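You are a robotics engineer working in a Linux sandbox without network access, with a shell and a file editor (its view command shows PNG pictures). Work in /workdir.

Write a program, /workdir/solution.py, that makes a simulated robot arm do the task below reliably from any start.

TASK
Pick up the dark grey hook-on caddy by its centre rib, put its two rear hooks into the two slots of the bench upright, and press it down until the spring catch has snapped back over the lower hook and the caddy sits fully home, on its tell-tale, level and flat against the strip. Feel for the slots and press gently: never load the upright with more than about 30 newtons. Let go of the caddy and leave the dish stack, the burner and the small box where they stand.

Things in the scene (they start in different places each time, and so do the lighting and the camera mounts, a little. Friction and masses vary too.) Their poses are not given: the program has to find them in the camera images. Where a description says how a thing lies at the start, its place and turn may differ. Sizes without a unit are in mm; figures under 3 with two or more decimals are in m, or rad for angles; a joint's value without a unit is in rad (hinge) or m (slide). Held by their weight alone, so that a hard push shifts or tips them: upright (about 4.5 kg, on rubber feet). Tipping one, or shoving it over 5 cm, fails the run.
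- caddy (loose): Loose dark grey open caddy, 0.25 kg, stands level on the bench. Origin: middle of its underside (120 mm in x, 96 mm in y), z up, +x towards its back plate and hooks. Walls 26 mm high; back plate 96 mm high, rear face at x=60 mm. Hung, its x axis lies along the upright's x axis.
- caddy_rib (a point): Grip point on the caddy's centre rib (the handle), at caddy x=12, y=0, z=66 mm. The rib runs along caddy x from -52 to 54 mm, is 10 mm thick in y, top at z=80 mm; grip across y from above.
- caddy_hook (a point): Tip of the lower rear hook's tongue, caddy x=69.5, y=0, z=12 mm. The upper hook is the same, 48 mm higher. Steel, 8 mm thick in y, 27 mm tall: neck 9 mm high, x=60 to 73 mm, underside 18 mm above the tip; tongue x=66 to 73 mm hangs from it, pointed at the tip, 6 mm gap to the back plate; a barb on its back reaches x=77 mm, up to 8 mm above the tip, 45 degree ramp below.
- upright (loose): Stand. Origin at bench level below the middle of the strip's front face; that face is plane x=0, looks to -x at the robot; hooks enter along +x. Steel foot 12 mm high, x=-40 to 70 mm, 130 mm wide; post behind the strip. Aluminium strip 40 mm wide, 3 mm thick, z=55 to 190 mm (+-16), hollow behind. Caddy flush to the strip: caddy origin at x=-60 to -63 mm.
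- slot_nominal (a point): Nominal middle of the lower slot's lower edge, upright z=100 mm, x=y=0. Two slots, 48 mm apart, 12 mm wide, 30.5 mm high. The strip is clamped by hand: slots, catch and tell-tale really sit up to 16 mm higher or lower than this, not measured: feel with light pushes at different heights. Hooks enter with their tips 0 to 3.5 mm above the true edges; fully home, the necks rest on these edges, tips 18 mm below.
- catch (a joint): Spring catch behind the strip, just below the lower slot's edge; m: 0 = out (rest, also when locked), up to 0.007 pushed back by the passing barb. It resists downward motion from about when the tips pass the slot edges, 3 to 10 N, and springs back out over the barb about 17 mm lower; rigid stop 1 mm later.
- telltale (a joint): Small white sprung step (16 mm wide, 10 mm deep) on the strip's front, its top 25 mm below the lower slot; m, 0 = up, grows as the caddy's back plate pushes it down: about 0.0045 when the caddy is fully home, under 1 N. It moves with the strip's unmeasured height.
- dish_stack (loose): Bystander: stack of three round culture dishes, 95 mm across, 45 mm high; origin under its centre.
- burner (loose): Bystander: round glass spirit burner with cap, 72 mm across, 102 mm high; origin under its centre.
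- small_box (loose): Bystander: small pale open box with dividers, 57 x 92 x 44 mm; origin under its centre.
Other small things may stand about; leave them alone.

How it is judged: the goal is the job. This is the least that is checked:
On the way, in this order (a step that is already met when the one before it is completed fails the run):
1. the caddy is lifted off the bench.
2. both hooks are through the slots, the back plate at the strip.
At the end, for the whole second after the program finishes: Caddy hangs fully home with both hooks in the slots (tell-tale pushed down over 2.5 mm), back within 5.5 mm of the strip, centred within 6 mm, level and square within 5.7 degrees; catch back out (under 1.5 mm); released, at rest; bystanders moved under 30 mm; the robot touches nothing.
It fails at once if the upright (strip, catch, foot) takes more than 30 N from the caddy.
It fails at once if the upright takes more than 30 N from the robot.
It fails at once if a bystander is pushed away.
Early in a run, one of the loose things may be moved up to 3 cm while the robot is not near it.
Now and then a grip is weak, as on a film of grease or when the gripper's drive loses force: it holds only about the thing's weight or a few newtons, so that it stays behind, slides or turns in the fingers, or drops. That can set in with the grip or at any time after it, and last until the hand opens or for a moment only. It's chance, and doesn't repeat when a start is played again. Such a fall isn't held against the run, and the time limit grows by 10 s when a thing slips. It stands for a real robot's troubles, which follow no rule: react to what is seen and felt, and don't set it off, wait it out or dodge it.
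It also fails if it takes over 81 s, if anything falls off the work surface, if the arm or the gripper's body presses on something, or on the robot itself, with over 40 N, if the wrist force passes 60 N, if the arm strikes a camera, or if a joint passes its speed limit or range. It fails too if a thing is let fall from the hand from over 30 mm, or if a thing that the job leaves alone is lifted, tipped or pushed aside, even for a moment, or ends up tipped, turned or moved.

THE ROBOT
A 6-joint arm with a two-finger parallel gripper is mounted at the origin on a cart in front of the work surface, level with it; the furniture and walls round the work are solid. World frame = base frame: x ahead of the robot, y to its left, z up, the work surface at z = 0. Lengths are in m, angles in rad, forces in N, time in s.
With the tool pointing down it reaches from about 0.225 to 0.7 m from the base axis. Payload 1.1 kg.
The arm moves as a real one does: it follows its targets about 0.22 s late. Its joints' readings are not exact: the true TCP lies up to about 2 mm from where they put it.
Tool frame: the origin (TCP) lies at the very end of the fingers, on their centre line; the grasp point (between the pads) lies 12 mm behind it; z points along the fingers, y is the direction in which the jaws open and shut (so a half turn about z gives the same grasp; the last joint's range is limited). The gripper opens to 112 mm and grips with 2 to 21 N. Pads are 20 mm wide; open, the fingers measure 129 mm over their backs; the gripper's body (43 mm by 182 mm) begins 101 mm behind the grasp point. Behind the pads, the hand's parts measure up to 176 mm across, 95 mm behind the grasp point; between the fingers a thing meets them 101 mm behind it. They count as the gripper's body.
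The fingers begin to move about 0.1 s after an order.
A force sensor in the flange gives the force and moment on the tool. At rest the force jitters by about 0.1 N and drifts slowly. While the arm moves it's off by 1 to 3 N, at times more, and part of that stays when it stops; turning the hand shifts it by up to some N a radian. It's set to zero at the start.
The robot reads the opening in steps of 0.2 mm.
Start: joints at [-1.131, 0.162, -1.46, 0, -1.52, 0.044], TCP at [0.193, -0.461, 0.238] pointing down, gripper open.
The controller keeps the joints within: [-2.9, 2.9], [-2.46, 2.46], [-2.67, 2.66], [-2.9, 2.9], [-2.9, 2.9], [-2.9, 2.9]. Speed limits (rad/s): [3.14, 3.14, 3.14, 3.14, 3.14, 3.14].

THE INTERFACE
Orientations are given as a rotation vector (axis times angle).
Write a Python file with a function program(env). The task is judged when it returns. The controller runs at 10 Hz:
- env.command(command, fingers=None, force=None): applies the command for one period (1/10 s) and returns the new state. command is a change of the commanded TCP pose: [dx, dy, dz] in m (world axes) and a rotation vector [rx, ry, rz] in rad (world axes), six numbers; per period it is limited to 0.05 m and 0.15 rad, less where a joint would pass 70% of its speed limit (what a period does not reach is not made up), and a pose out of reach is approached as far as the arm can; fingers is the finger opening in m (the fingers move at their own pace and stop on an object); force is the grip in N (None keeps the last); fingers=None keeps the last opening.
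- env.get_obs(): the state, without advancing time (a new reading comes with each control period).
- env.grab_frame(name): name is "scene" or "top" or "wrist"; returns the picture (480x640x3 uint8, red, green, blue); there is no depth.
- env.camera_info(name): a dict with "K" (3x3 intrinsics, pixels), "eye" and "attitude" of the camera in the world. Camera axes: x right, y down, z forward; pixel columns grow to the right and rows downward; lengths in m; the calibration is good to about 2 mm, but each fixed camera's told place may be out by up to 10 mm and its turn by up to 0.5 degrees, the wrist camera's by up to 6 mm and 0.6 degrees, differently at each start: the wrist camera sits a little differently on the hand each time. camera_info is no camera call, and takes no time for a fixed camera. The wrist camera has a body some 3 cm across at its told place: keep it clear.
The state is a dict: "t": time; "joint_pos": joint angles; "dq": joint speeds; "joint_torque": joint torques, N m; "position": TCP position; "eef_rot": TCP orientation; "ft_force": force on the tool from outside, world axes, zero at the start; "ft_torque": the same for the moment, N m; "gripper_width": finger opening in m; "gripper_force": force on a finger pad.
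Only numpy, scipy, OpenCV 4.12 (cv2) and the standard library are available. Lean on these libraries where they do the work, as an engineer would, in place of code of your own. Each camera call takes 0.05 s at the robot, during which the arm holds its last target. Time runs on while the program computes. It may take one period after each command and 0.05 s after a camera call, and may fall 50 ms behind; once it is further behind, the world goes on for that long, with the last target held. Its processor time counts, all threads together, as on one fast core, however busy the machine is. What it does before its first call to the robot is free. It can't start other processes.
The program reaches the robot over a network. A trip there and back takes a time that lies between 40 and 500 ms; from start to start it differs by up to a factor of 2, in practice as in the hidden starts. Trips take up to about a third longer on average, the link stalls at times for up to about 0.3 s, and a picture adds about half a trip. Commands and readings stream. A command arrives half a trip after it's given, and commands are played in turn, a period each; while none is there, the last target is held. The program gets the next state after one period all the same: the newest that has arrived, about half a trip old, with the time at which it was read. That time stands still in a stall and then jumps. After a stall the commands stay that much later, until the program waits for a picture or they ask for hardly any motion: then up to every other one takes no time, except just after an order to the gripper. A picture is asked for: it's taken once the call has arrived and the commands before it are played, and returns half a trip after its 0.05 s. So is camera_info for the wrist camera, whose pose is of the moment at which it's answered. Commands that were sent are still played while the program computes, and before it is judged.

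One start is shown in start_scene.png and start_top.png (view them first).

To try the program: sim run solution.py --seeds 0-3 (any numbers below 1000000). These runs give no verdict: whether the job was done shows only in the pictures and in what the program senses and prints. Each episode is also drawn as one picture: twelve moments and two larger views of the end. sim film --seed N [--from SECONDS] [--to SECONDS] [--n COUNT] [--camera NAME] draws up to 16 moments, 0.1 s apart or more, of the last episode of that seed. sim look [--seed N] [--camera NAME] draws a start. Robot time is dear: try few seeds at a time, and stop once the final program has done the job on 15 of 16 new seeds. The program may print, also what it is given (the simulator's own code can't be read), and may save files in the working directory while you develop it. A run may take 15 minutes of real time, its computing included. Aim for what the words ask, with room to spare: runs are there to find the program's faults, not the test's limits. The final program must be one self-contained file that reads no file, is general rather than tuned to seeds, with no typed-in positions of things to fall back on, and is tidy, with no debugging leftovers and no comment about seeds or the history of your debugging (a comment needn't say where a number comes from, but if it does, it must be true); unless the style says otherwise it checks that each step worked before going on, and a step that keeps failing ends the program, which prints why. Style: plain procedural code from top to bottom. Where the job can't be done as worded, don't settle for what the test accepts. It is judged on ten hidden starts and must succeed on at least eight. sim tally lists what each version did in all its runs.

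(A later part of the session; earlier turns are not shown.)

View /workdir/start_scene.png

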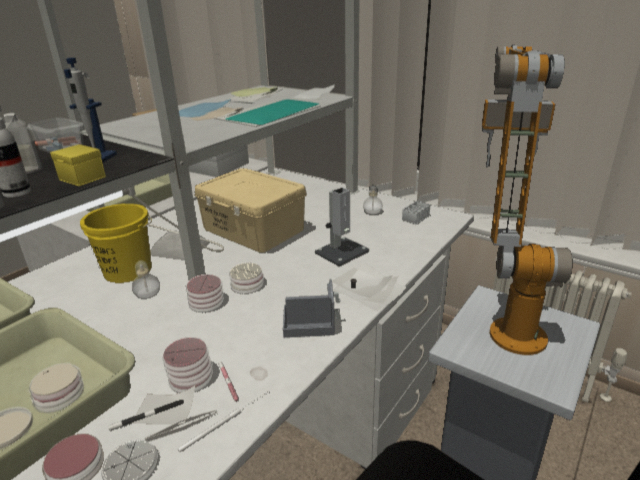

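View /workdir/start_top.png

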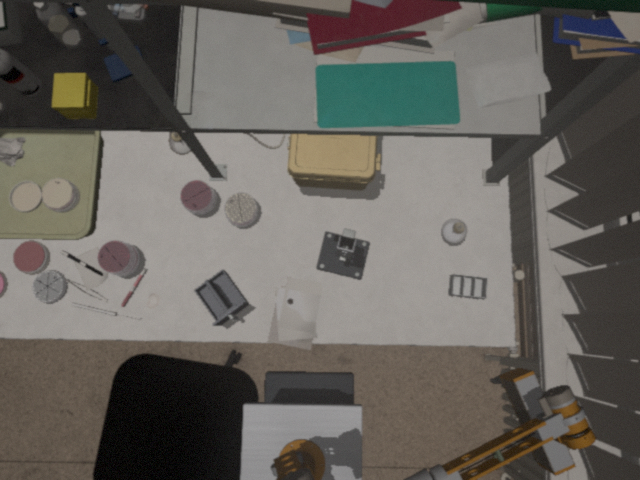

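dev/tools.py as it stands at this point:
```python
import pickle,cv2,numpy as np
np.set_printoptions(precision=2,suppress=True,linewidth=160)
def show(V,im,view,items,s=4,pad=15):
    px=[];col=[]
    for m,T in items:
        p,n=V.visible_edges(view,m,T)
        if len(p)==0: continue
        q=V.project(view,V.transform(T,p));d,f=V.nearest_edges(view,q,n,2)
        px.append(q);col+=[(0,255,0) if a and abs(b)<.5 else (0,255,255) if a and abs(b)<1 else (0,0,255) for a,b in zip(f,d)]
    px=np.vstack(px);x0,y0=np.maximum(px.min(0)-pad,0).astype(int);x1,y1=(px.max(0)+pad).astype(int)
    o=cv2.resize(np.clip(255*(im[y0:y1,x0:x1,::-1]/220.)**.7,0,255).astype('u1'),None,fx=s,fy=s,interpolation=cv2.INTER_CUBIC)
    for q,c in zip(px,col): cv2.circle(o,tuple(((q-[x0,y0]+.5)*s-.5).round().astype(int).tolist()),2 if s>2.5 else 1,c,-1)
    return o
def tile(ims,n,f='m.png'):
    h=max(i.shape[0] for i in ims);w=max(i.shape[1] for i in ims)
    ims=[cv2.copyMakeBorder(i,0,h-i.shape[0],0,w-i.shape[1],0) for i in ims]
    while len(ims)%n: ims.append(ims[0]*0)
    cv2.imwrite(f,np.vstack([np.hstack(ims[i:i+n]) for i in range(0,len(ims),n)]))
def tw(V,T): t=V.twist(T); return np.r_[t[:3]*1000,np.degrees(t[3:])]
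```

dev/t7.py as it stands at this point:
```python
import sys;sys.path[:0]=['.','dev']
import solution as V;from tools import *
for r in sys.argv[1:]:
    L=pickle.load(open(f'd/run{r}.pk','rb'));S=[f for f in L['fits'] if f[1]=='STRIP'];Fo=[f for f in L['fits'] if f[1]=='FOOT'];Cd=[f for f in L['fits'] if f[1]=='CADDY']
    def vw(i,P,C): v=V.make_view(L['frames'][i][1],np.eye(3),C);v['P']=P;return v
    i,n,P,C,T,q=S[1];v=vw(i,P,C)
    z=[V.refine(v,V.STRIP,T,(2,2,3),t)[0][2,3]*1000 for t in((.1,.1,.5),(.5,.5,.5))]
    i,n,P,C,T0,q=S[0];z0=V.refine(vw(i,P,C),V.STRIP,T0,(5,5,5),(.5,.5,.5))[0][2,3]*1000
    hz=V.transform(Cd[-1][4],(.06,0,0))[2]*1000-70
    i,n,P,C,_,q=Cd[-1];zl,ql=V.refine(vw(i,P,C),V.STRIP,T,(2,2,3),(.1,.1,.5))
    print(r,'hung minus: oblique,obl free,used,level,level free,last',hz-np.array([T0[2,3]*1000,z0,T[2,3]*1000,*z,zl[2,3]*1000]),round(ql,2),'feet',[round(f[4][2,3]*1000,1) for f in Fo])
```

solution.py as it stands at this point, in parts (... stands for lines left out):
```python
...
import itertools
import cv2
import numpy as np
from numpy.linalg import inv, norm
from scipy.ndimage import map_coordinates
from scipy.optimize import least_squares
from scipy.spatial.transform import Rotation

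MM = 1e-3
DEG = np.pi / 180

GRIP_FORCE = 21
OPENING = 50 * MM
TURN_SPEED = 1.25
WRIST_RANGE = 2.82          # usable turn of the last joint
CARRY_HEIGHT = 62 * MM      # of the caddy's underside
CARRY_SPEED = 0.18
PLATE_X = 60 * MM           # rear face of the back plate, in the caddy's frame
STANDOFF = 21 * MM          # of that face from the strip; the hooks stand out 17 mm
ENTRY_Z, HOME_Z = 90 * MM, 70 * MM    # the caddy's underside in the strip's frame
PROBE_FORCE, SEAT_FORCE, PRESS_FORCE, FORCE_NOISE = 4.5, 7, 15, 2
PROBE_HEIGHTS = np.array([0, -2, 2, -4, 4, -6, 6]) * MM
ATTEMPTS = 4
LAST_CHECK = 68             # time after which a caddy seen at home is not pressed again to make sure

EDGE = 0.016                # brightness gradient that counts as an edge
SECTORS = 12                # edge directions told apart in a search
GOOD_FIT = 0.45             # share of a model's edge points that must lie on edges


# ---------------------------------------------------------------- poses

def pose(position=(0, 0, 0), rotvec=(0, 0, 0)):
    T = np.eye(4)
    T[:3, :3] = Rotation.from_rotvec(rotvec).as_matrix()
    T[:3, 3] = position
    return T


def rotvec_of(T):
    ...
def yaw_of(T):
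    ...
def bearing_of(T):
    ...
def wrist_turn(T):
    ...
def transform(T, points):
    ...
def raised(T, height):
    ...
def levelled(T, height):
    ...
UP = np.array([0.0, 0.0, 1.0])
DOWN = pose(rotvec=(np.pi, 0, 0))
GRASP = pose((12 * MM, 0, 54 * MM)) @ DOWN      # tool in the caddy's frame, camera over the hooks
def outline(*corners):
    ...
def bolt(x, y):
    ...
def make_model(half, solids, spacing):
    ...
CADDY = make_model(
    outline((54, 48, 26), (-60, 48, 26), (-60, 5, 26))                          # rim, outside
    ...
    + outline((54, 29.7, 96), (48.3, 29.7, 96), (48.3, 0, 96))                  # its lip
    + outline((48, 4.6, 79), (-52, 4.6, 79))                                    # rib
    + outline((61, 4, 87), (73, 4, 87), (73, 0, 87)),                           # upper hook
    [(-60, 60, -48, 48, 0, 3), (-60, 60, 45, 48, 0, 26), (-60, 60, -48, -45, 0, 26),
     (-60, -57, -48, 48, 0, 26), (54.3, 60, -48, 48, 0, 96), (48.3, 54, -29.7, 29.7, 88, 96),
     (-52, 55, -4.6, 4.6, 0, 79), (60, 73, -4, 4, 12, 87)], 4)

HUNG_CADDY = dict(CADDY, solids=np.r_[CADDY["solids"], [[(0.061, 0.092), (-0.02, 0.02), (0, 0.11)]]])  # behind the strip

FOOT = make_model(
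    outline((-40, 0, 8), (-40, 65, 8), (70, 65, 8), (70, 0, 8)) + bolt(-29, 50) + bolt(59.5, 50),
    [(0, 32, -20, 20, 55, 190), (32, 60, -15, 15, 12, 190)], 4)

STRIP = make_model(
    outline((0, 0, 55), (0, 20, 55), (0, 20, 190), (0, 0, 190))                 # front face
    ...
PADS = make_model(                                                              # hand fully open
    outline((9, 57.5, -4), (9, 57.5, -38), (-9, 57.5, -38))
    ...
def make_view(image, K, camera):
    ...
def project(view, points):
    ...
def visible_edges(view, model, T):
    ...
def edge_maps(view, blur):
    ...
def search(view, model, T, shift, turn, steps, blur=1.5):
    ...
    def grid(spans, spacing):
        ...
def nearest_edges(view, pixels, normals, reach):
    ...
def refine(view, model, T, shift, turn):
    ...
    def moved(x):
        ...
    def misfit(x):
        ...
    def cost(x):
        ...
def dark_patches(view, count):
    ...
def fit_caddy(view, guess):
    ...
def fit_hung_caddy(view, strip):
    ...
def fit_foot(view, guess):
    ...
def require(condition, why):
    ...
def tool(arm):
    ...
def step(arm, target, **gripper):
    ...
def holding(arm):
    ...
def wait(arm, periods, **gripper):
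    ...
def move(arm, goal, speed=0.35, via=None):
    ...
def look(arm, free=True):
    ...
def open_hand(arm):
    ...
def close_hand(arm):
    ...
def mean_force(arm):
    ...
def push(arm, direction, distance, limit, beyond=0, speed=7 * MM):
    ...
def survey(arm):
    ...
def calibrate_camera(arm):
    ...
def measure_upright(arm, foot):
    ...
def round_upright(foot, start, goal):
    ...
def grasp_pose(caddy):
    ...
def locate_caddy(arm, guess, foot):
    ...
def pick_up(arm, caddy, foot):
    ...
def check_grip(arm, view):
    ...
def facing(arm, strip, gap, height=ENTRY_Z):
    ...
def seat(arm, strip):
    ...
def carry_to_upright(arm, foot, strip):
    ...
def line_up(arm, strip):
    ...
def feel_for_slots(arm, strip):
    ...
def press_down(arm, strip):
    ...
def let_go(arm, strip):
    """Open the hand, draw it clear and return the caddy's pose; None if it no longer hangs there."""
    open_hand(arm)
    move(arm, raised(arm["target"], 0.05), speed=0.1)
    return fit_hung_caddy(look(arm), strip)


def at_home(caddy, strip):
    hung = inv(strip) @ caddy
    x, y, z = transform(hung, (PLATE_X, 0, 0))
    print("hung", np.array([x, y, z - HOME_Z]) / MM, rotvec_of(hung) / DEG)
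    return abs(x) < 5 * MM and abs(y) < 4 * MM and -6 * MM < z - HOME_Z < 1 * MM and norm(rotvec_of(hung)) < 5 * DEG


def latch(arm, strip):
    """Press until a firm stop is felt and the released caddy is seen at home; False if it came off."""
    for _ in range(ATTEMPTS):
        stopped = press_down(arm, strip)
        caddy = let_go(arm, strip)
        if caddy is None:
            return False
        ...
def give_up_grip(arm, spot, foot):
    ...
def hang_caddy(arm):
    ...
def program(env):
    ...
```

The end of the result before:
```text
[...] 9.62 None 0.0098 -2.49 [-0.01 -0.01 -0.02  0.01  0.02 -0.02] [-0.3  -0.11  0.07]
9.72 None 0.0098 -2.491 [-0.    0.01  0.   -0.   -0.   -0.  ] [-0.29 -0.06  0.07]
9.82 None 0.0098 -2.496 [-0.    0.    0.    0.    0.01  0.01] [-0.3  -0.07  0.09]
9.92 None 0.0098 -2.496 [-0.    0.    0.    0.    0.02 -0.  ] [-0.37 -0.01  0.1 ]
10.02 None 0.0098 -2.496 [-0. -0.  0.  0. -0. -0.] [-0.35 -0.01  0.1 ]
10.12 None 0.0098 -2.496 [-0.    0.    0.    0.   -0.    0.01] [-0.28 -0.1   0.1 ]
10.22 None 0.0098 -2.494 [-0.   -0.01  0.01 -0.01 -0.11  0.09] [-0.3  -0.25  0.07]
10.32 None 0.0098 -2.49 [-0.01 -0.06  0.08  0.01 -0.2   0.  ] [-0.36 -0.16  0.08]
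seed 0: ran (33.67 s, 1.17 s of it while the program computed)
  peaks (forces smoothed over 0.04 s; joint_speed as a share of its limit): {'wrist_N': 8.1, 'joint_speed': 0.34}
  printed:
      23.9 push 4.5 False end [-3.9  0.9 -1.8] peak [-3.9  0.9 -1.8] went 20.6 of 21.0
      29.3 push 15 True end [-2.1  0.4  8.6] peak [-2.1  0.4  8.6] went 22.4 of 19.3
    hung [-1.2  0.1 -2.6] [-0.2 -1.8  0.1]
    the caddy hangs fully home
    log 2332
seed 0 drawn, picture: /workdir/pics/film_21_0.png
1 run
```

```bash
cd /workdir; python3 - <<'E'
s=open('solution.py').read()
s=s.replace('''< 14 * MM''','''< 25 * MM''')
a=s.index("def at_home");b=s.index("def latch")
s=s[:a]+'''def at_home(caddy, strip):
    hung = inv(strip) @ caddy
    x, y, z = (transform(hung, (PLATE_X, 0, 0)) - HOME_Z * UP) / MM
    skew = norm(rotvec_of(hung)) / DEG
    print(f"released: gap {-x:.1f} mm, off centre {y:.1f} mm, height {z:+.1f} mm, out of square {skew:.1f} degrees")
    return abs(x) < 5 and abs(y) < 4 and -6 < z < 0.5 and skew < 5


'''+s[b:]
a=s.index("GRIP_FORCE = 21");b=s.index("EDGE = 0.016")
s=s[:a]+'''GRIP_FORCE = 21
OPENING = 50 * MM
TURN_SPEED = 1.25           # rad/s
WRIST_RANGE = 2.82          # usable turn of the last joint
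CARRY_SPEED = 0.18          # m/s
CARRY_HEIGHT = 62 * MM      # of the caddy's underside

PLATE_X = 60 * MM           # rear face of the back plate, in the caddy's frame
STANDOFF = 21 * MM          # of that face from the strip before a push; the hooks stand out 17 mm
ENTRY_Z = 90 * MM           # the caddy's underside in the strip's frame, as the hooks go in
HOME_Z = 70 * MM            # the same when fully home
PROBE_HEIGHTS = np.array([0, -2, 2, -4, 4, -6, 6]) * MM

FORCE_NOISE = 2             # N, ignored
PROBE_FORCE = 4.5           # N, ends a push for the slots
SEAT_FORCE = 7              # N, ends a press that has got as far as home
PRESS_FORCE = 15            # N, ends a press anywhere

ATTEMPTS = 4
LAST_CHECK = 68             # s; after this a caddy seen at home is not pressed again to make sure

'''+s[b:]
s=s.replace('''HUNG_CADDY = dict(CADDY, solids=np.r_[CADDY["solids"], [[(0.061, 0.092), (-0.02, 0.02), (0, 0.11)]]])  # behind the strip
''','''# On the upright, the strip's channel hides part of the caddy.
HUNG_CADDY = dict(CADDY, solids=np.r_[CADDY["solids"], np.array([[(61, 92), (-20, 20), (0, 110)]]) * MM])
''')
open('solution.py','w').write(s)
E
sed -n '255,$p' solution.py; awk 'length>120' solution.py
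```

```text
        if len(points) < 20:
            return T, 0.0
        pixels = project(view, transform(moved(x), points))
        distance, found = nearest_edges(view, pixels, normals, reach)
        targets = pixels + distance[:, None] * normals
        x = least_squares(cost, x, max_nfev=8).x
    return moved(x), np.sum(np.abs(misfit(x)) < 1) / len(points)


def dark_patches(view, count):
    """Places within reach where something dark and about caddy-sized lies on the light bench."""
    x, y = np.meshgrid(np.arange(0.2, 0.9, 4 * MM), np.arange(-0.8, 0.8, 4 * MM), indexing="ij")
    pixels = project(view, np.dstack([x, y, np.full_like(x, 0.02)])).astype(np.float32)
    plan = np.clip(cv2.remap(view["grey"], pixels, None, cv2.INTER_LINEAR), 0.6, 0.92)
    ring = cv2.circle(np.zeros((51, 51), np.float32), (25, 25), 21, 1, 7)
    disc = cv2.circle(np.zeros((51, 51), np.float32), (25, 25), 13, 1, -1)
    contrast = cv2.filter2D(plan, -1, ring / ring.sum() - disc / disc.sum())
    peaks = (contrast == cv2.dilate(contrast, np.ones((25, 25)))) & (x > 0.3) & (np.hypot(x, y) < 0.82)
    return np.c_[x[peaks], y[peaks], 0 * x[peaks]][np.argsort(-contrast[peaks])[:count]]


def fit_caddy(view, guess):
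    """The caddy near a guessed pose, from which it may have slid or tilted; None if it is not seen."""
    caddy, fit = refine(view, CADDY, guess, (4, 4, 4), (1, 3, 1))
    if fit < 0.7:
        rough, _ = search(view, CADDY, guess, (21, 0, 24), (0, 18, 0), (3, 3), 3)
        rough, _ = search(view, CADDY, rough, (4, 2, 6), (0, 3, 0), (1, 1))
        other, other_fit = refine(view, CADDY, rough, (4, 4, 4), (3, 3, 3))
        if other_fit > fit:
            caddy, fit = other, other_fit
    return caddy if fit > GOOD_FIT else None


def fit_hung_caddy(view, strip):
    """The caddy anywhere between entry and home on the strip; None if it does not hang there."""
    halfway = strip @ pose((-PLATE_X - 1 * MM, 0, (ENTRY_Z + HOME_Z) / 2 - 3 * MM))
    rough, _ = search(view, HUNG_CADDY, halfway, (4, 2, 14), (0, 4, 0), (1, 1))
    caddy, fit = refine(view, HUNG_CADDY, rough, (2, 2, 4), (1, 1, 1))
    return caddy if fit > GOOD_FIT else None


def fit_foot(view, guess):
    """The upright's foot, which may have been moved since the guess was made."""
    foot, _ = search(view, FOOT, guess, (48, 48, 0), (0, 0, 10), (2, 2))
    foot, fit = refine(view, FOOT, foot, (10, 10, 2), (0.1, 0.1, 3))
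    require(fit > GOOD_FIT, "the upright's foot is not seen")
    return levelled(foot, foot[2, 3])


# ---------------------------------------------------------------- moving and sensing

def require(condition, why):
    if not condition:
        raise RuntimeError(why)


def tool(arm):
    return pose(arm["obs"]["position"], arm["obs"]["eef_rot"])


def step(arm, target, **gripper):
    """Command the tool to a pose for one period, and note where the fingers last held the rib."""
    change = np.r_[target[:3, 3] - arm["target"][:3, 3], rotvec_of(target @ inv(arm["target"]))]
    arm["obs"] = arm["env"].command(change, **gripper)
    arm["target"] = target
    if holding(arm):
        arm["last_held"] = tool(arm)


def holding(arm):
    return 7 * MM < arm["obs"]["gripper_width"] < 25 * MM


def wait(arm, periods, **gripper):
    for _ in range(periods):
        step(arm, arm["target"], **gripper)


def move(arm, goal, speed=0.35, via=None):
    """Move smoothly, on a curve towards via if given, turning the way the last joint allows."""
    start = arm["target"]
    ends = np.array([start[:3, 3], goal[:3, 3]])
    via = ends.mean(0) if via is None else via
    yaws = [bearing_of(T) + wrist_turn(T) for T in (start, goal)]
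    leans = [pose(rotvec=(0, 0, -yaw)) @ T for yaw, T in zip(yaws, (start, goal))]
    tilt = rotvec_of(leans[1] @ inv(leans[0]))
    turn = max(abs(yaws[1] - yaws[0]), abs(wrist_turn(goal) - wrist_turn(start))) + norm(tilt)
    periods = int(10 * max(norm(ends - via, axis=1).sum() / speed, turn / TURN_SPEED))
    shares = np.linspace(0, 1, 101)
    path = np.c_[(1 - shares) ** 2, 2 * shares * (1 - shares), shares ** 2] @ np.array([ends[0], via, ends[1]])
    along = np.r_[0, np.cumsum(norm(np.diff(path, axis=0), axis=1) + 1e-9)]
    rates = np.convolve(np.ones(periods + 1), np.ones(min(5, periods + 2)))
    for s in np.cumsum(rates) / rates.sum():
        T = pose(rotvec=(0, 0, yaws[0] + s * (yaws[1] - yaws[0]))) @ pose(rotvec=s * tilt) @ leans[0]
        T[:3, 3] = [np.interp(s * along[-1], along, coordinate) for coordinate in path.T]
        step(arm, T)


def look(arm, free=True):
    """Come to rest and take a wrist picture. In free space the pose reached becomes the target."""
    wait(arm, 5)
    image = arm["env"].grab_frame("wrist")
    arm["obs"] = arm["env"].get_obs()
    if free:
        arm["target"] = tool(arm)
    return make_view(image, arm["K"], tool(arm) @ arm["mount"])


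def open_hand(arm):
    wait(arm, 3, fingers=OPENING)
    for _ in range(20):
        if arm["obs"]["gripper_width"] > OPENING - 10 * MM:
            return
        wait(arm, 1)
    raise RuntimeError("the hand does not open")


def close_hand(arm):
    """Close slowly over the last part, so that the jaws square the rib up without a jolt."""
    wait(arm, 2, fingers=22 * MM, force=GRIP_FORCE)
    for opening in np.arange(20, 7, -1.5) * MM:
        wait(arm, 1, fingers=opening)
    wait(arm, 3, fingers=0)
    arm["grasp"] = GRASP


def mean_force(arm):
    readings = []
    for _ in range(3):
        wait(arm, 1)
        readings.append(arm["obs"]["ft_force"])
    return np.mean(readings, 0)


def push(arm, direction, distance, limit, beyond=0, speed=7 * MM):
    """Creep along a direction, yielding to sideways forces; True if something stops the tool.

    A resistance of `limit` stops it, and once it has gone `distance`, SEAT_FORCE does too. Since the
    arm is springy, its target may go on by up to `beyond`.
    """
    start = arm["obs"]["position"]
    periods = int(10 * (distance + beyond) / speed) + 1
    done, last_time = 0, None
    for _ in range(2 * periods + 30):
        force = arm["obs"]["ft_force"] - arm["zero"]
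        resistance = -force @ direction
        arrived = (arm["obs"]["position"] - start) @ direction > distance
        if resistance > limit or norm(force) > limit + 4 or (arrived and resistance > SEAT_FORCE):
            return True
        if done >= periods + 8:
            break
        change = np.zeros(3)
        if arm["obs"]["t"] != last_time:        # go no further while the link is stalled
            done += 1
            sideways = force + resistance * direction
            if norm(sideways) > FORCE_NOISE:
                change += 0.04 * MM * sideways * (1 - FORCE_NOISE / norm(sideways))
            if done <= periods:
                change += direction * (distance + beyond) / periods
        last_time = arm["obs"]["t"]
        step(arm, pose(change) @ arm["target"])
    return False


# ---------------------------------------------------------------- the steps of the job

def survey(arm):
    """Rough poses of the upright's foot and the caddy, from the overhead camera."""
    info = arm["env"].camera_info("top")
    view = make_view(arm["env"].grab_frame("top"), info["K"], pose(info["eye"], info["attitude"]))
    feet, caddies, worst = [], [], 0
    for place in dark_patches(view, 10):
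        for fits, model, turn in ((feet, FOOT, 45), (caddies, CADDY, 180)):
            rough, _ = search(view, model, pose(place), (32, 32, 0), (0, 0, turn), (4, 7.5), 1)
            fits.append(search(view, model, rough, (4, 4, 0), (0, 0, 6), (1, 2), 1))
        pairs = [(foot, caddy) for foot in feet for caddy in caddies if norm((foot[0] - caddy[0])[:2, 3]) > 0.06]
        if pairs:
            (foot, foot_score), (caddy, caddy_score) = max(pairs, key=lambda pair: pair[0][1] + pair[1][1])
            worst = min(foot_score, caddy_score)
        if worst > 0.54:
            break
    require(worst > 0.38, "the overhead camera does not show the upright and the caddy")
    return foot, caddy


def calibrate_camera(arm):
    """Find where the wrist camera really sits on the hand, from its view of the open finger pads."""
    info = arm["env"].camera_info("wrist")
    arm["obs"] = arm["env"].get_obs()
    told = inv(tool(arm)) @ pose(info["eye"], info["attitude"])
    view = make_view(arm["env"].grab_frame("wrist"), info["K"], told)
    pads, _ = search(view, PADS, pose(), (9, 9, 9), (0, 0, 0), (1, 1))
    pads, fit = refine(view, PADS, pads, (5, 5, 5), (0.01, 0.01, 0.3))
    require(fit > GOOD_FIT, "the wrist camera does not show the finger pads")
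    arm["K"], arm["mount"] = info["K"], inv(pads) @ told


def measure_upright(arm, foot):
    """Poses of the foot and the strip from a slanting view of the slots."""
    move(arm, foot @ pose((-0.10, 0, 0.17), (0, -30 * DEG, 0)) @ DOWN)
    view = look(arm)
    foot = fit_foot(view, foot)
    strip, _ = search(view, STRIP, foot, (4, 3, 20), (0, 0, 0), (1, 1))
    strip, fit = refine(view, STRIP, strip, (5, 5, 10), (0.1, 0.1, 1))
    require(fit > GOOD_FIT, "the upright's strip is not seen")
    return foot, levelled(strip, strip[2, 3])


def round_upright(foot, start, goal):
    """Point towards which a move must curve to pass in front of the upright."""
    ends = transform(inv(foot), [start[:3, 3], goal[:3, 3]])
    outer = ends[np.abs(ends[:, 1]).argmax()]
    return transform(foot, (min(outer[0], -0.14), outer[1], ends[:, 2].mean()))


def grasp_pose(caddy):
    """Tool pose on the rib. Where the last joint falls short, the closing jaws turn the caddy."""
    grasp = caddy @ GRASP
    turn = wrist_turn(grasp)
    return grasp @ pose(rotvec=(0, 0, turn - np.clip(turn, -WRIST_RANGE, WRIST_RANGE)))


def locate_caddy(arm, guess, foot):
    """Hover over the guessed place and measure the standing caddy; None if it is not there."""
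    wait(arm, 1, fingers=OPENING)
    hover = raised(grasp_pose(guess), 0.10)
    far = norm(hover[:2, 3] - arm["target"][:2, 3]) > 0.12
    move(arm, hover, via=round_upright(foot, arm["target"], hover) if far else None)
    view = look(arm)
    for shift, turn in ((48, 12), (69, 90)):
        fits = [search(view, CADDY, guess @ pose(rotvec=(0, 0, flip)), (shift, shift, 0), (0, 0, turn), (3, 4), 2)
                for flip in (0, np.pi)]
        rough, _ = search(view, CADDY, max(fits, key=lambda fit: fit[1])[0], (4, 4, 2), (0, 0, 3), (1, 1))
        caddy = fit_caddy(view, rough)
        if caddy is not None:
            return levelled(caddy, 0) if caddy[2, 2] > np.cos(3 * DEG) else caddy
    return None


def pick_up(arm, caddy, foot):
    """Grip the rib and lift the caddy, drawing it back if it stands close to the strip."""
    grasp = grasp_pose(caddy)
    move(arm, raised(grasp, 0.06))
    move(arm, grasp, speed=0.12)
    wait(arm, 2)
    close_hand(arm)
    arm["last_held"] = grasp
    x, y, _ = transform(inv(foot), caddy[:3, 3])
    back = min(0, -0.12 - x) if abs(y) < 0.09 else 0
    lifted = pose(back * foot[:3, 0]) @ grasp_pose(levelled(caddy, CARRY_HEIGHT))
    move(arm, lifted, speed=0.12, via=lifted[:3, 3] - (0, 0, 0.04))


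def check_grip(arm, view):
    """Update where the tool sits on the caddy; True if the caddy is held firmly and as planned."""
    caddy = fit_caddy(view, tool(arm) @ inv(arm["grasp"])) if holding(arm) else None
    if caddy is None:
        return False
    arm["grasp"] = inv(caddy) @ tool(arm)
    slip = inv(GRASP) @ arm["grasp"]
    return (norm(slip[:3, 3]) < 8 * MM and norm(rotvec_of(slip)) < 5 * DEG
            and arm["obs"]["gripper_force"] > GRIP_FORCE / 2)


def facing(arm, strip, gap, height=ENTRY_Z):
    """Tool pose that holds the caddy square to the strip, its back plate gap in front of it."""
    return strip @ pose((-PLATE_X - gap, 0, height)) @ arm["grasp"]


def seat(arm, strip):
    """Gap between back plate and strip, sideways offset, and height above home of the held caddy."""
    caddy = inv(strip) @ tool(arm) @ inv(arm["grasp"])
    x, y, z = transform(caddy, (PLATE_X, 0, 54 * MM))
    return -x, y, z - 54 * MM - HOME_Z


def carry_to_upright(arm, foot, strip):
    """Bring the caddy in front of the upright and measure that again, since it may have been moved.

    Returns whether the grip held, and the poses of the foot and the strip.
    """
    goal = facing(arm, strip, 65 * MM, CARRY_HEIGHT - strip[2, 3])
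    move(arm, goal, speed=CARRY_SPEED, via=round_upright(foot, arm["target"], goal))
    view = look(arm)
    if not check_grip(arm, view):
        return False, foot, strip
    foot = fit_foot(view, foot)
    strip = levelled(foot, strip[2, 3])
    move(arm, facing(arm, strip, 45 * MM), speed=0.1)
    view = look(arm)
    rough, _ = search(view, STRIP, strip, (2, 2, 1), (0, 0, 0), (0.5, 1), 1)
    fine, fit = refine(view, STRIP, rough, (2, 2, 2), (0.5, 0.5, 0.5))
    return check_grip(arm, view), foot, fine if fit > GOOD_FIT else strip


def line_up(arm, strip):
    """Hold the hooks just in front of the slots; False if the grip has given way."""
    for _ in range(3):
        move(arm, facing(arm, strip, STANDOFF), speed=0.06)
        if not check_grip(arm, look(arm)):
            return False
        _, y, z = seat(arm, strip)
        if max(abs(y), abs(z + HOME_Z - ENTRY_Z)) < 0.7 * MM:
            break
    move(arm, facing(arm, strip, STANDOFF))
    return True


def feel_for_slots(arm, strip):
    """Push lightly at one height after another until the hooks go in; False if the grip gives way."""
    for height in PROBE_HEIGHTS:
        trial = raised(strip, height)
        if not line_up(arm, trial):
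            return False
        arm["zero"] = mean_force(arm)
        push(arm, trial[:3, 0], STANDOFF, PROBE_FORCE, beyond=0.5 * MM)
        move(arm, facing(arm, trial, max(0, seat(arm, trial)[0]) + 1 * MM))
        held = check_grip(arm, look(arm, free=False))
        gap = seat(arm, trial)[0]
        if holding(arm) and gap < 5 * MM:
            return True
        print(f"the hooks stopped {gap / MM:.1f} mm short, {height / MM:+.0f} mm from the height seen")
        push(arm, -trial[:3, 0], max(0, STANDOFF - gap), PRESS_FORCE, speed=15 * MM)
        if not held:
            return False
    raise RuntimeError("the hooks do not enter the slots at any height")


def press_down(arm, strip):
    """Press the hooked-in caddy past the catch, then ease off; True if a firm stop was felt."""
    stopped = push(arm, -UP, max(0, seat(arm, strip)[2]), PRESS_FORCE, beyond=12 * MM)
    move(arm, pose(arm["obs"]["position"] - arm["target"][:3, 3]) @ arm["target"])
    wait(arm, 5)
    return stopped


def let_go(arm, strip):
    """Open the hand, draw it clear and return the caddy's pose; None if it no longer hangs there."""
    open_hand(arm)
    move(arm, raised(arm["target"], 0.05), speed=0.1)
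    return fit_hung_caddy(look(arm), strip)


def at_home(caddy, strip):
    hung = inv(strip) @ caddy
    x, y, z = (transform(hung, (PLATE_X, 0, 0)) - HOME_Z * UP) / MM
    skew = norm(rotvec_of(hung)) / DEG
    print(f"released: gap {-x:.1f} mm, off centre {y:.1f} mm, height {z:+.1f} mm, out of square {skew:.1f} degrees")
    return abs(x) < 5 and abs(y) < 4 and -6 < z < 0.5 and skew < 5


def latch(arm, strip):
    """Press until a firm stop is felt and the released caddy is seen at home; False if it came off."""
    for _ in range(ATTEMPTS):
        stopped = press_down(arm, strip)
        caddy = let_go(arm, strip)
        if caddy is None:
            return False
        if at_home(caddy, strip) and (stopped or arm["obs"]["t"] > LAST_CHECK):
            return True
        print("not sure that the caddy is home: gripping and pressing again")
        move(arm, caddy @ GRASP, speed=0.1)
        wait(arm, 3)
        close_hand(arm)
        check_grip(arm, look(arm, free=False))
        require(holding(arm), "the hanging caddy cannot be gripped again")
    raise RuntimeError("the caddy does not go fully home")


def give_up_grip(arm, spot, foot):
    """After a slip, set the caddy down at its old spot if it is still held; return where to seek it."""
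    if holding(arm):
        above = raised(grasp_pose(spot), CARRY_HEIGHT)
        if norm(above[:2, 3] - arm["target"][:2, 3]) > 0.02:
            move(arm, above, speed=CARRY_SPEED, via=round_upright(foot, arm["target"], above))
        check_grip(arm, look(arm))
    if holding(arm):
        down = grasp_pose(spot) @ inv(GRASP) @ arm["grasp"]
        move(arm, raised(down, 15 * MM), speed=0.1)
        wait(arm, 3)
        arm["zero"] = mean_force(arm)
        push(arm, -UP, 16 * MM, PROBE_FORCE, speed=20 * MM)
    guess = levelled(arm["last_held"] @ inv(GRASP), 0)
    open_hand(arm)
    move(arm, raised(arm["target"], max(0, 0.15 - arm["target"][2, 3])), speed=0.2)
    return guess


def hang_caddy(arm):
    park = arm["target"]
    calibrate_camera(arm)
    foot, guess = survey(arm)
    foot, strip = measure_upright(arm, foot)
    for _ in range(ATTEMPTS):
        caddy = locate_caddy(arm, guess, foot)
        if caddy is None:
            print("the caddy is not where it was expected: looking from overhead")
            move(arm, park, via=round_upright(foot, arm["target"], arm["target"]))
            _, guess = survey(arm)
            continue
        pick_up(arm, caddy, foot)
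        spot = levelled(arm["target"] @ inv(GRASP), 0)
        held = check_grip(arm, look(arm))
        if held:
            held, foot, strip = carry_to_upright(arm, foot, strip)
        if held and feel_for_slots(arm, strip) and latch(arm, strip):
            return
        print("the caddy slipped: picking it up again")
        guess = give_up_grip(arm, spot, foot)
    raise RuntimeError("the caddy could not be found and held")


def program(env):
    arm = {"env": env, "obs": env.get_obs()}
    arm["target"] = tool(arm)
    try:
        hang_caddy(arm)
        print("the caddy hangs fully home")
    except RuntimeError as error:
        print("stopped:", error)
```

```bash
cd /workdir; python3 - <<'E'
s=open('solution.py').read()
s=s.replace('''> 0.02:
            move(arm, above''','''> 0.02:
            move(arm, pose(-0.03 * foot[:3, 0]) @ arm["target"], speed=0.1)
            move(arm, above''').replace("FOOT, guess, (48, 48, 0)","FOOT, guess, (60, 60, 0)")
s=s.replace('''def hang_caddy(arm):
''','''def hang_caddy(arm):
    """The whole job; after a slip it starts again from looking for the caddy."""
''')
open('solution.py','w').write(s)
E
sim run solution.py --seeds 100-103
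```

```text
seed 100: ran (31.16 s, 1.38 s of it while the program computed)
  peaks (forces smoothed over 0.04 s; joint_speed as a share of its limit): {'wrist_N': 9.48, 'joint_speed': 0.41}
  printed:
    released: gap 1.1 mm, off centre -0.4 mm, height -1.9 mm, out of square 2.0 degrees
    the caddy hangs fully home
seed 101: ran (32.21 s, 1.04 s of it while the program computed)
  peaks (forces smoothed over 0.04 s; joint_speed as a share of its limit): {'wrist_N': 7.76, 'joint_speed': 0.27}
  printed:
    released: gap 1.2 mm, off centre -1.4 mm, height -2.2 mm, out of square 1.9 degrees
    the caddy hangs fully home
seed 102: ran (32.15 s, 1.39 s of it while the program computed)
  peaks (forces smoothed over 0.04 s; joint_speed as a share of its limit): {'wrist_N': 7.46, 'joint_speed': 0.4}
  printed:
    released: gap 1.0 mm, off centre -0.2 mm, height -2.8 mm, out of square 1.9 degrees
    the caddy hangs fully home
seed 103: ran (32.04 s, 1.3 s of it while the program computed)
  peaks (forces smoothed over 0.04 s; joint_speed as a share of its limit): {'wrist_N': 8.92, 'joint_speed': 0.32}
  printed:
    released: gap 1.5 mm, off centre -0.9 mm, height -2.3 mm, out of square 1.8 degrees
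    the caddy hangs fully home
seed 100 drawn, picture: /workdir/pics/film_25_100.png
seed 101 drawn, picture: /workdir/pics/film_25_101.png
seed 102 drawn, picture: /workdir/pics/film_25_102.png
seed 103 drawn, picture: /workdir/pics/film_25_103.png
4 run
```

View /workdir/pics/film_25_102.png

```bash
cd /workdir; sim run solution.py --seeds 104-109 | grep -v drawn
```

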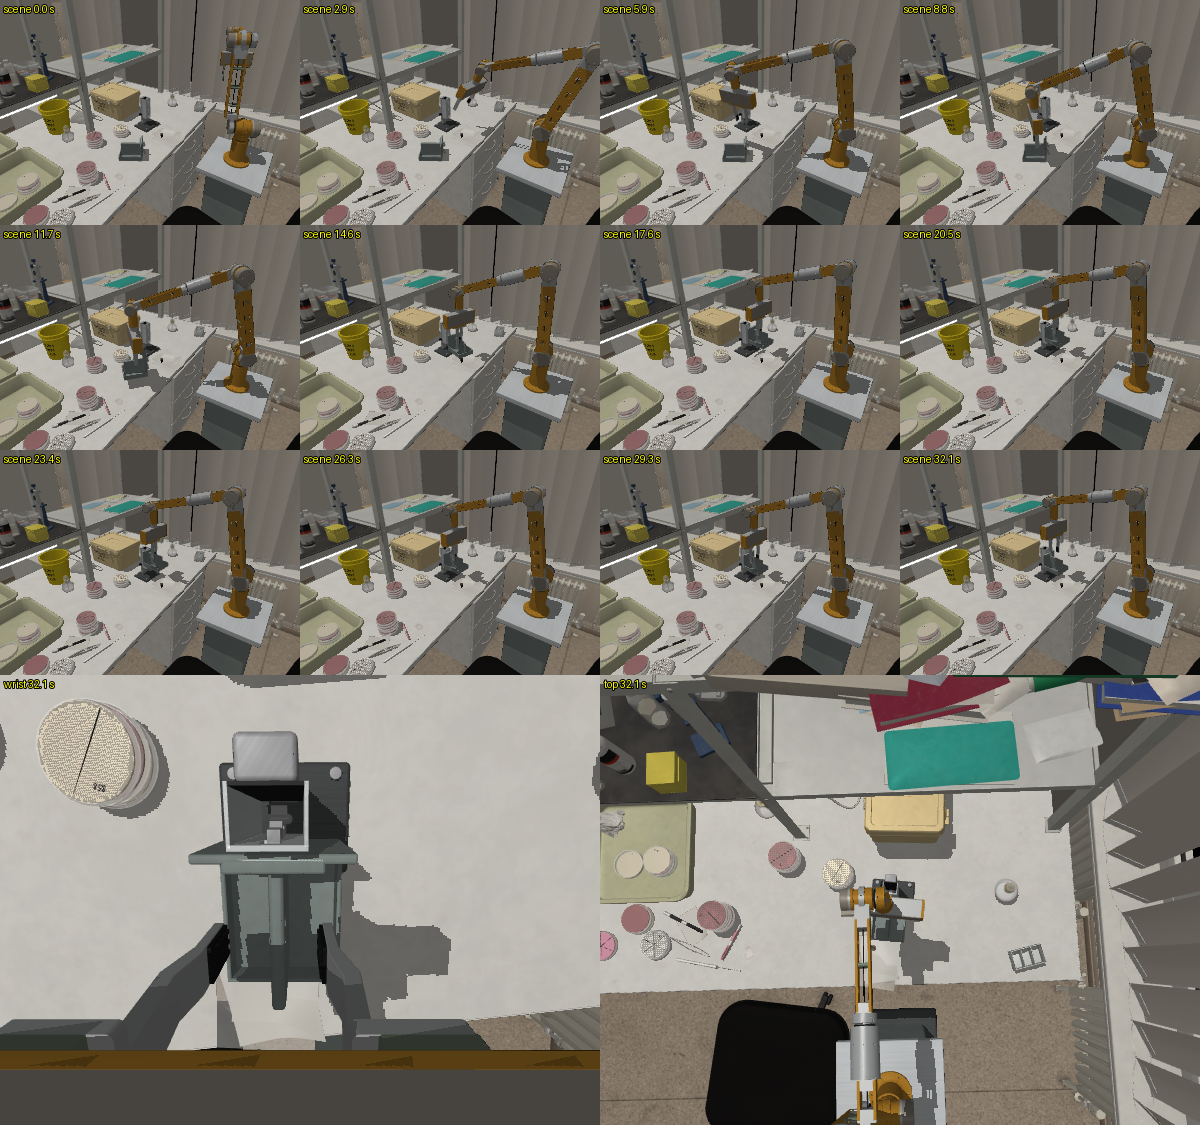

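```text
seed 104: ran (28.82 s, 1.03 s of it while the program computed)
  peaks (forces smoothed over 0.04 s; joint_speed as a share of its limit): {'wrist_N': 8.57, 'joint_speed': 0.28}
  printed:
    released: gap 1.1 mm, off centre 0.0 mm, height -2.3 mm, out of square 1.9 degrees
    the caddy hangs fully home
seed 105: ran (30.61 s, 1.2 s of it while the program computed)
  peaks (forces smoothed over 0.04 s; joint_speed as a share of its limit): {'wrist_N': 8.63, 'joint_speed': 0.38}
  printed:
    released: gap 1.1 mm, off centre -0.2 mm, height -2.3 mm, out of square 1.9 degrees
    the caddy hangs fully home
seed 106: ran (33.93 s, 1.4 s of it while the program computed)
  peaks (forces smoothed over 0.04 s; joint_speed as a share of its limit): {'wrist_N': 8.9, 'joint_speed': 0.22}
  printed:
    released: gap 1.1 mm, off centre -0.8 mm, height -2.3 mm, out of square 1.9 degrees
    the caddy hangs fully home
seed 107: ran (33.8 s, 1.24 s of it while the program computed)
  peaks (forces smoothed over 0.04 s; joint_speed as a share of its limit): {'wrist_N': 8.26, 'joint_speed': 0.59}
  printed:
    released: gap 0.9 mm, off centre -0.0 mm, height -2.6 mm, out of square 1.9 degrees
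    the caddy hangs fully home
seed 108: ran (29.17 s, 1.11 s of it while the program computed)
  peaks (forces smoothed over 0.04 s; joint_speed as a share of its limit): {'wrist_N': 7.32, 'joint_speed': 0.28}
  printed:
    released: gap 1.2 mm, off centre -0.2 mm, height -2.8 mm, out of square 1.7 degrees
    the caddy hangs fully home
seed 109: ran (30.9 s, 1.29 s of it while the program computed)
  peaks (forces smoothed over 0.04 s; joint_speed as a share of its limit): {'wrist_N': 7.33, 'joint_speed': 0.26}
  printed:
    released: gap 1.1 mm, off centre -0.3 mm, height -2.8 mm, out of square 1.8 degrees
    the caddy hangs fully home
6 run
```

```bash
cd /workdir; sim run solution.py --seeds 110-115 | grep -v drawn
python3 - <<'E'
import sys;sys.path[:0]=['.','dev']
from solution import *;from tools import *
out=[]
for r,ks in (('1573',(9,15,-1)),('7633',(9,20,-1)),('96',None),('9416',None)):
    L=pickle.load(open(f'd/run{r}.pk','rb'));F=L['fits'];S=[f for f in F if f[1]=='STRIP'][-1];k0=[i for i,f in enumerate(F) if f is S][0]
    if ks is None:
        H=[i for i,f in enumerate(F) if f[1]=='HUNG_CADDY'];ks=(k0+2,H[0] if len(H)>1 else k0+3,-1)
    for k in ks:
        i,n,P,C,T,q=F[k];x,y=np.meshgrid(np.arange(.04,0,-.0001),np.arange(.015,-.015,-.0001),indexing='ij')
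        px=project({'P':P},transform(S[4],np.dstack([x,y,x*0+.093]))).astype('f4')
        o=cv2.remap(L['frames'][i][1][...,::-1].copy(),px,None,cv2.INTER_CUBIC);o=cv2.normalize(o,None,0,255,cv2.NORM_MINMAX)
        for j in range(0,400,50): cv2.line(o,(0,j),(40,j),(0,0,255))
        out.append(cv2.putText(o,f"{r} t={L['frames'][i][2]['t']:.0f}",(50,390),0,.7,(0,255,0),2))
tile(out,6)
E
```

View /workdir/m.png

```text
seed 110: ran (32.94 s, 0.99 s of it while the program computed)
  peaks (forces smoothed over 0.04 s; joint_speed as a share of its limit): {'wrist_N': 7.72, 'joint_speed': 0.24}
  printed:
    released: gap 0.9 mm, off centre -0.3 mm, height -2.2 mm, out of square 1.9 degrees
    the caddy hangs fully home
seed 111: ran (34.33 s, 1.51 s of it while the program computed)
  peaks (forces smoothed over 0.04 s; joint_speed as a share of its limit): {'wrist_N': 9.86, 'joint_speed': 0.61}
  printed:
    released: gap 0.2 mm, off centre -0.4 mm, height -2.4 mm, out of square 2.2 degrees
    the caddy hangs fully home
seed 112: ran (30.26 s, 1.0 s of it while the program computed)
  peaks (forces smoothed over 0.04 s; joint_speed as a share of its limit): {'wrist_N': 8.47, 'joint_speed': 0.29}
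  printed:
    released: gap 0.9 mm, off centre 1.3 mm, height -2.4 mm, out of square 1.9 degrees
    the caddy hangs fully home
seed 113: ran (32.67 s, 1.05 s of it while the program computed)
  peaks (forces smoothed over 0.04 s; joint_speed as a share of its limit): {'wrist_N': 8.31, 'joint_speed': 0.25}
  printed:
    released: gap 1.2 mm, off centre -1.2 mm, height -2.8 mm, out of square 1.8 degrees
    the caddy hangs fully home
seed 114: ran (33.3 s, 1.44 s of it while the program computed)
  peaks (forces smoothed over 0.04 s; joint_speed as a share of its limit): {'wrist_N': 5.58, 'joint_speed': 0.54}
  printed:
    released: gap 1.1 mm, off centre 0.8 mm, height -2.1 mm, out of square 1.9 degrees
    the caddy hangs fully home
seed 115: ran (31.13 s, 1.32 s of it while the program computed)
  peaks (forces smoothed over 0.04 s; joint_speed as a share of its limit): {'wrist_N': 7.67, 'joint_speed': 0.43}
  printed:
    released: gap 1.2 mm, off centre 2.0 mm, height -3.3 mm, out of square 1.8 degrees
    the caddy hangs fully home
6 run
```

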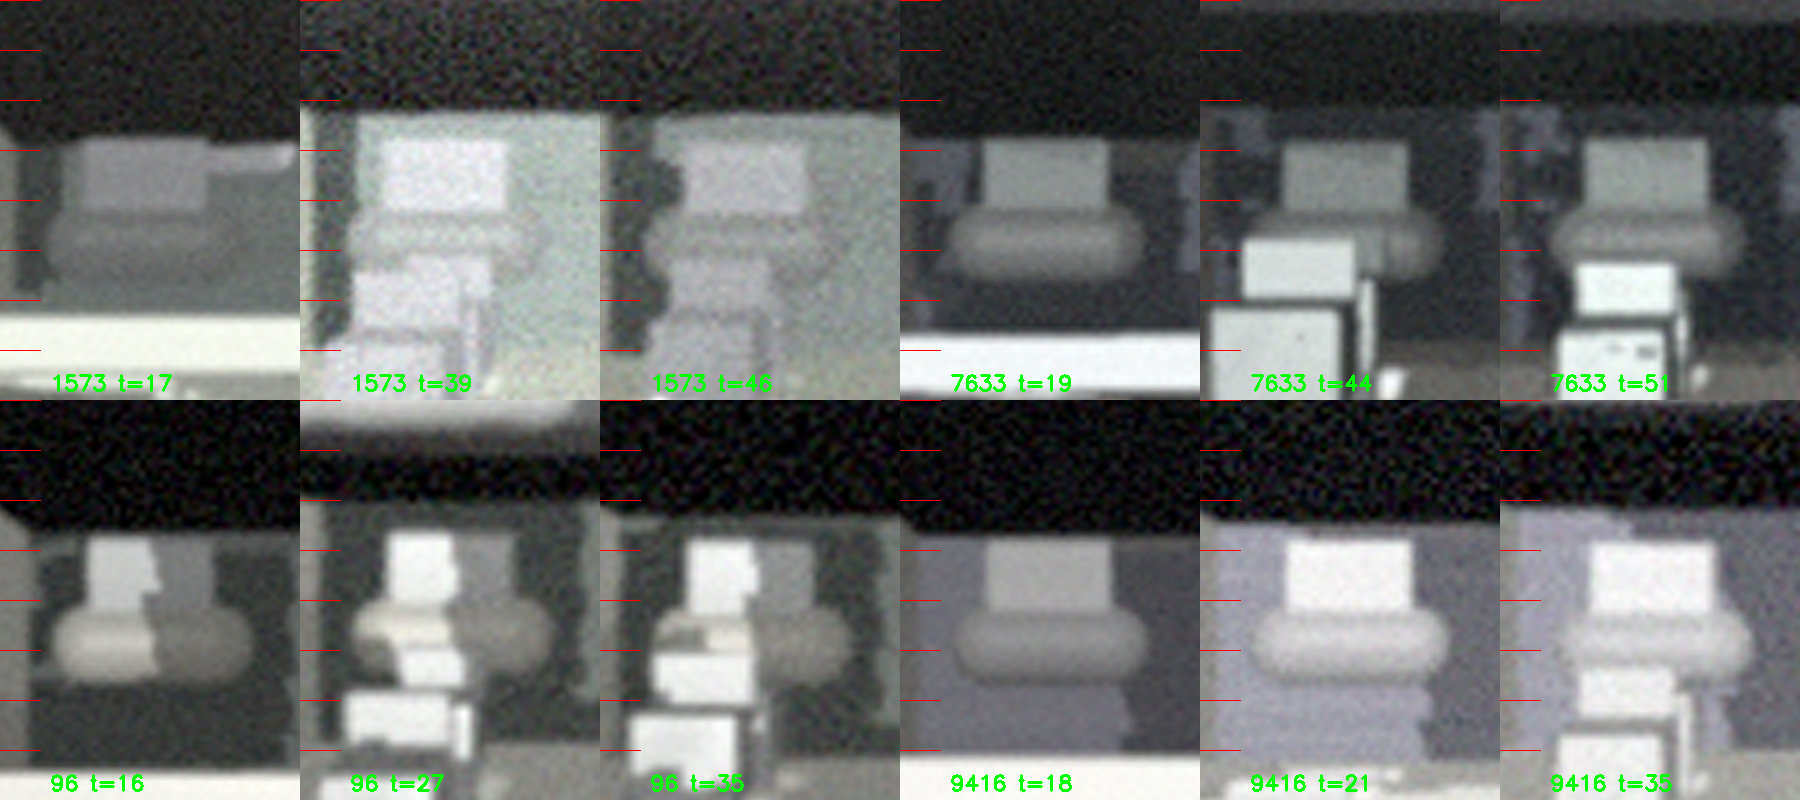

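```bash
cd /workdir; python3 - <<'E'
import cv2,glob,numpy as np
o=[]
for s in range(100,116):
    im=cv2.imread(glob.glob(f'pics/film_*_{s}.png')[0]);o.append(np.hstack([cv2.resize(im[0:225,0:300][60:200,20:220],(280,196)),cv2.resize(im[450:675,900:][60:200,20:220],(280,196)),cv2.resize(im[700:1020,150:430],(172,196))]))
cv2.imwrite('m.png',np.vstack([np.hstack(o[i:i+2]) for i in range(0,16,2)]))
E
sim tally | tail -8; grep -n -i "seed\|open(" solution.py
```

View /workdir/m.png

```text
version 9, dev/x.py: 1 runs, on seeds 6; peak wrist force 10 N, highest fall 48 mm, largest shift of a thing to be left alone 0 mm
version 10, dev/x.py: 1 runs, on seeds 7; peak wrist force 10 N, highest fall 26 mm, largest shift of a thing to be left alone 0 mm
version 11, dev/x.py: 4 runs, on seeds 9,11,17,20; peak wrist force 9 N, highest fall 0 mm, largest shift of a thing to be left alone 0 mm
version 12, dev/x.py: 1 runs, on seeds 8; peak wrist force 9 N, highest fall 0 mm, largest shift of a thing to be left alone 0 mm
version 13, dev/x.py: 1 runs, on seeds 10; peak wrist force 7 N, highest fall 0 mm, largest shift of a thing to be left alone 0 mm
version 14, dev/x.py: 1 runs, on seeds 0; peak wrist force 7 N, highest fall 3 mm, largest shift of a thing to be left alone 0 mm
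version 15, dev/x.py: 1 runs, on seeds 0; peak wrist force 8 N, highest fall 0 mm, largest shift of a thing to be left alone 0 mm
version 16, solution.py as it stands: 16 runs, on seeds 100-115; peak wrist force 10 N, highest fall 0 mm, largest shift of a thing to be left alone 0 mm
```

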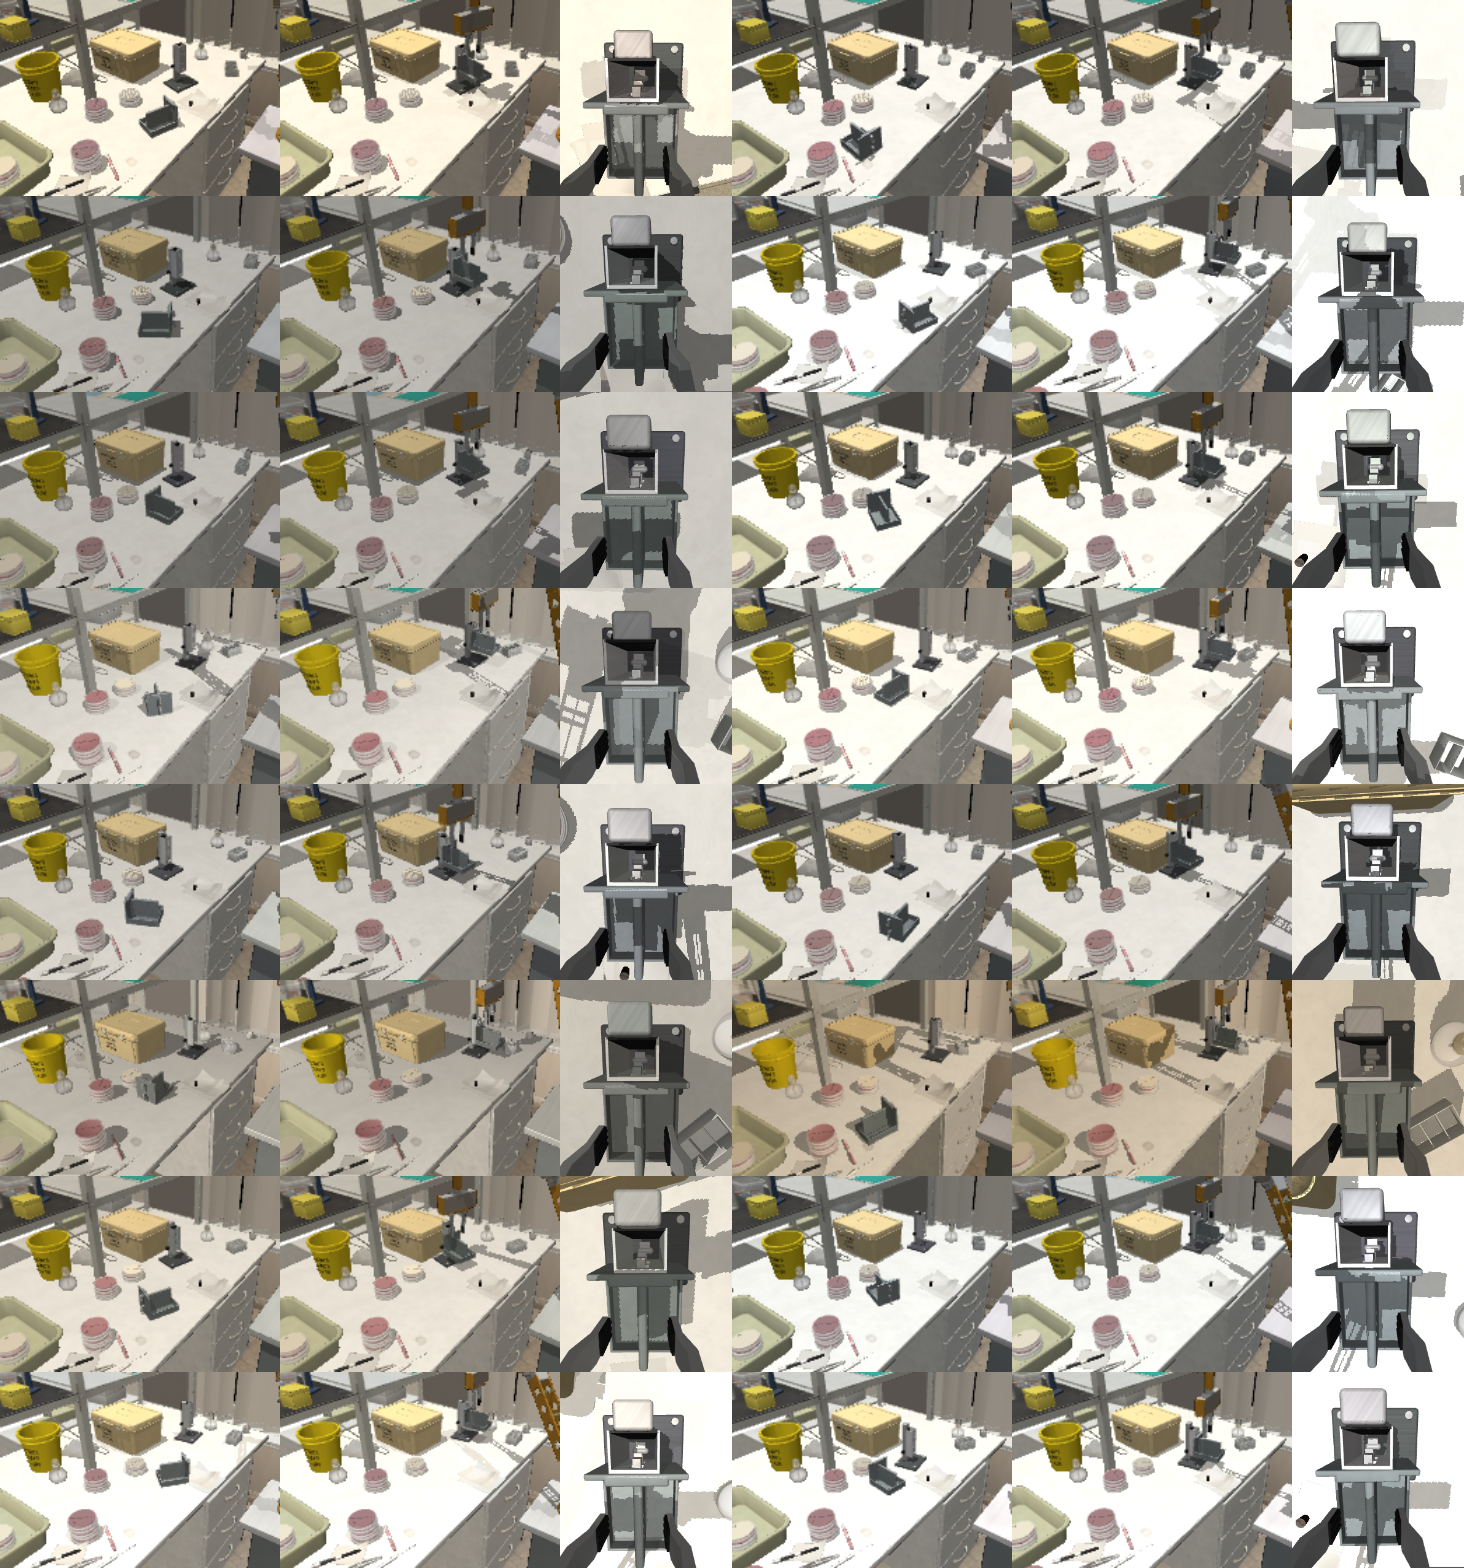

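```bash
cd /workdir; sim tally | head -12
```

```text
versions 1-4: 4 runs
version 5, dev/x.py: 3 runs, on seeds 0-2; peak wrist force 11 N, highest fall 3 mm, largest shift of a thing to be left alone 0 mm
version 6, dev/x.py: 2 runs, on seeds 3,5; peak wrist force 10 N, highest fall 0 mm, largest shift of a thing to be left alone 0 mm
version 7, dev/x.py: 1 runs, on seeds 6; peak wrist force 3 N, highest fall 74 mm, largest shift of a thing to be left alone 0 mm
version 8, dev/x.py: 1 runs, on seeds 7; peak wrist force 3 N, highest fall 0 mm, largest shift of a thing to be left alone 0 mm
version 9, dev/x.py: 1 runs, on seeds 6; peak wrist force 10 N, highest fall 48 mm, largest shift of a thing to be left alone 0 mm
version 10, dev/x.py: 1 runs, on seeds 7; peak wrist force 10 N, highest fall 26 mm, largest shift of a thing to be left alone 0 mm
version 11, dev/x.py: 4 runs, on seeds 9,11,17,20; peak wrist force 9 N, highest fall 0 mm, largest shift of a thing to be left alone 0 mm
version 12, dev/x.py: 1 runs, on seeds 8; peak wrist force 9 N, highest fall 0 mm, largest shift of a thing to be left alone 0 mm
version 13, dev/x.py: 1 runs, on seeds 10; peak wrist force 7 N, highest fall 0 mm, largest shift of a thing to be left alone 0 mm
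version 14, dev/x.py: 1 runs, on seeds 0; peak wrist force 7 N, highest fall 3 mm, largest shift of a thing to be left alone 0 mm
version 15, dev/x.py: 1 runs, on seeds 0; peak wrist force 8 N, highest fall 0 mm, largest shift of a thing to be left alone 0 mm
```

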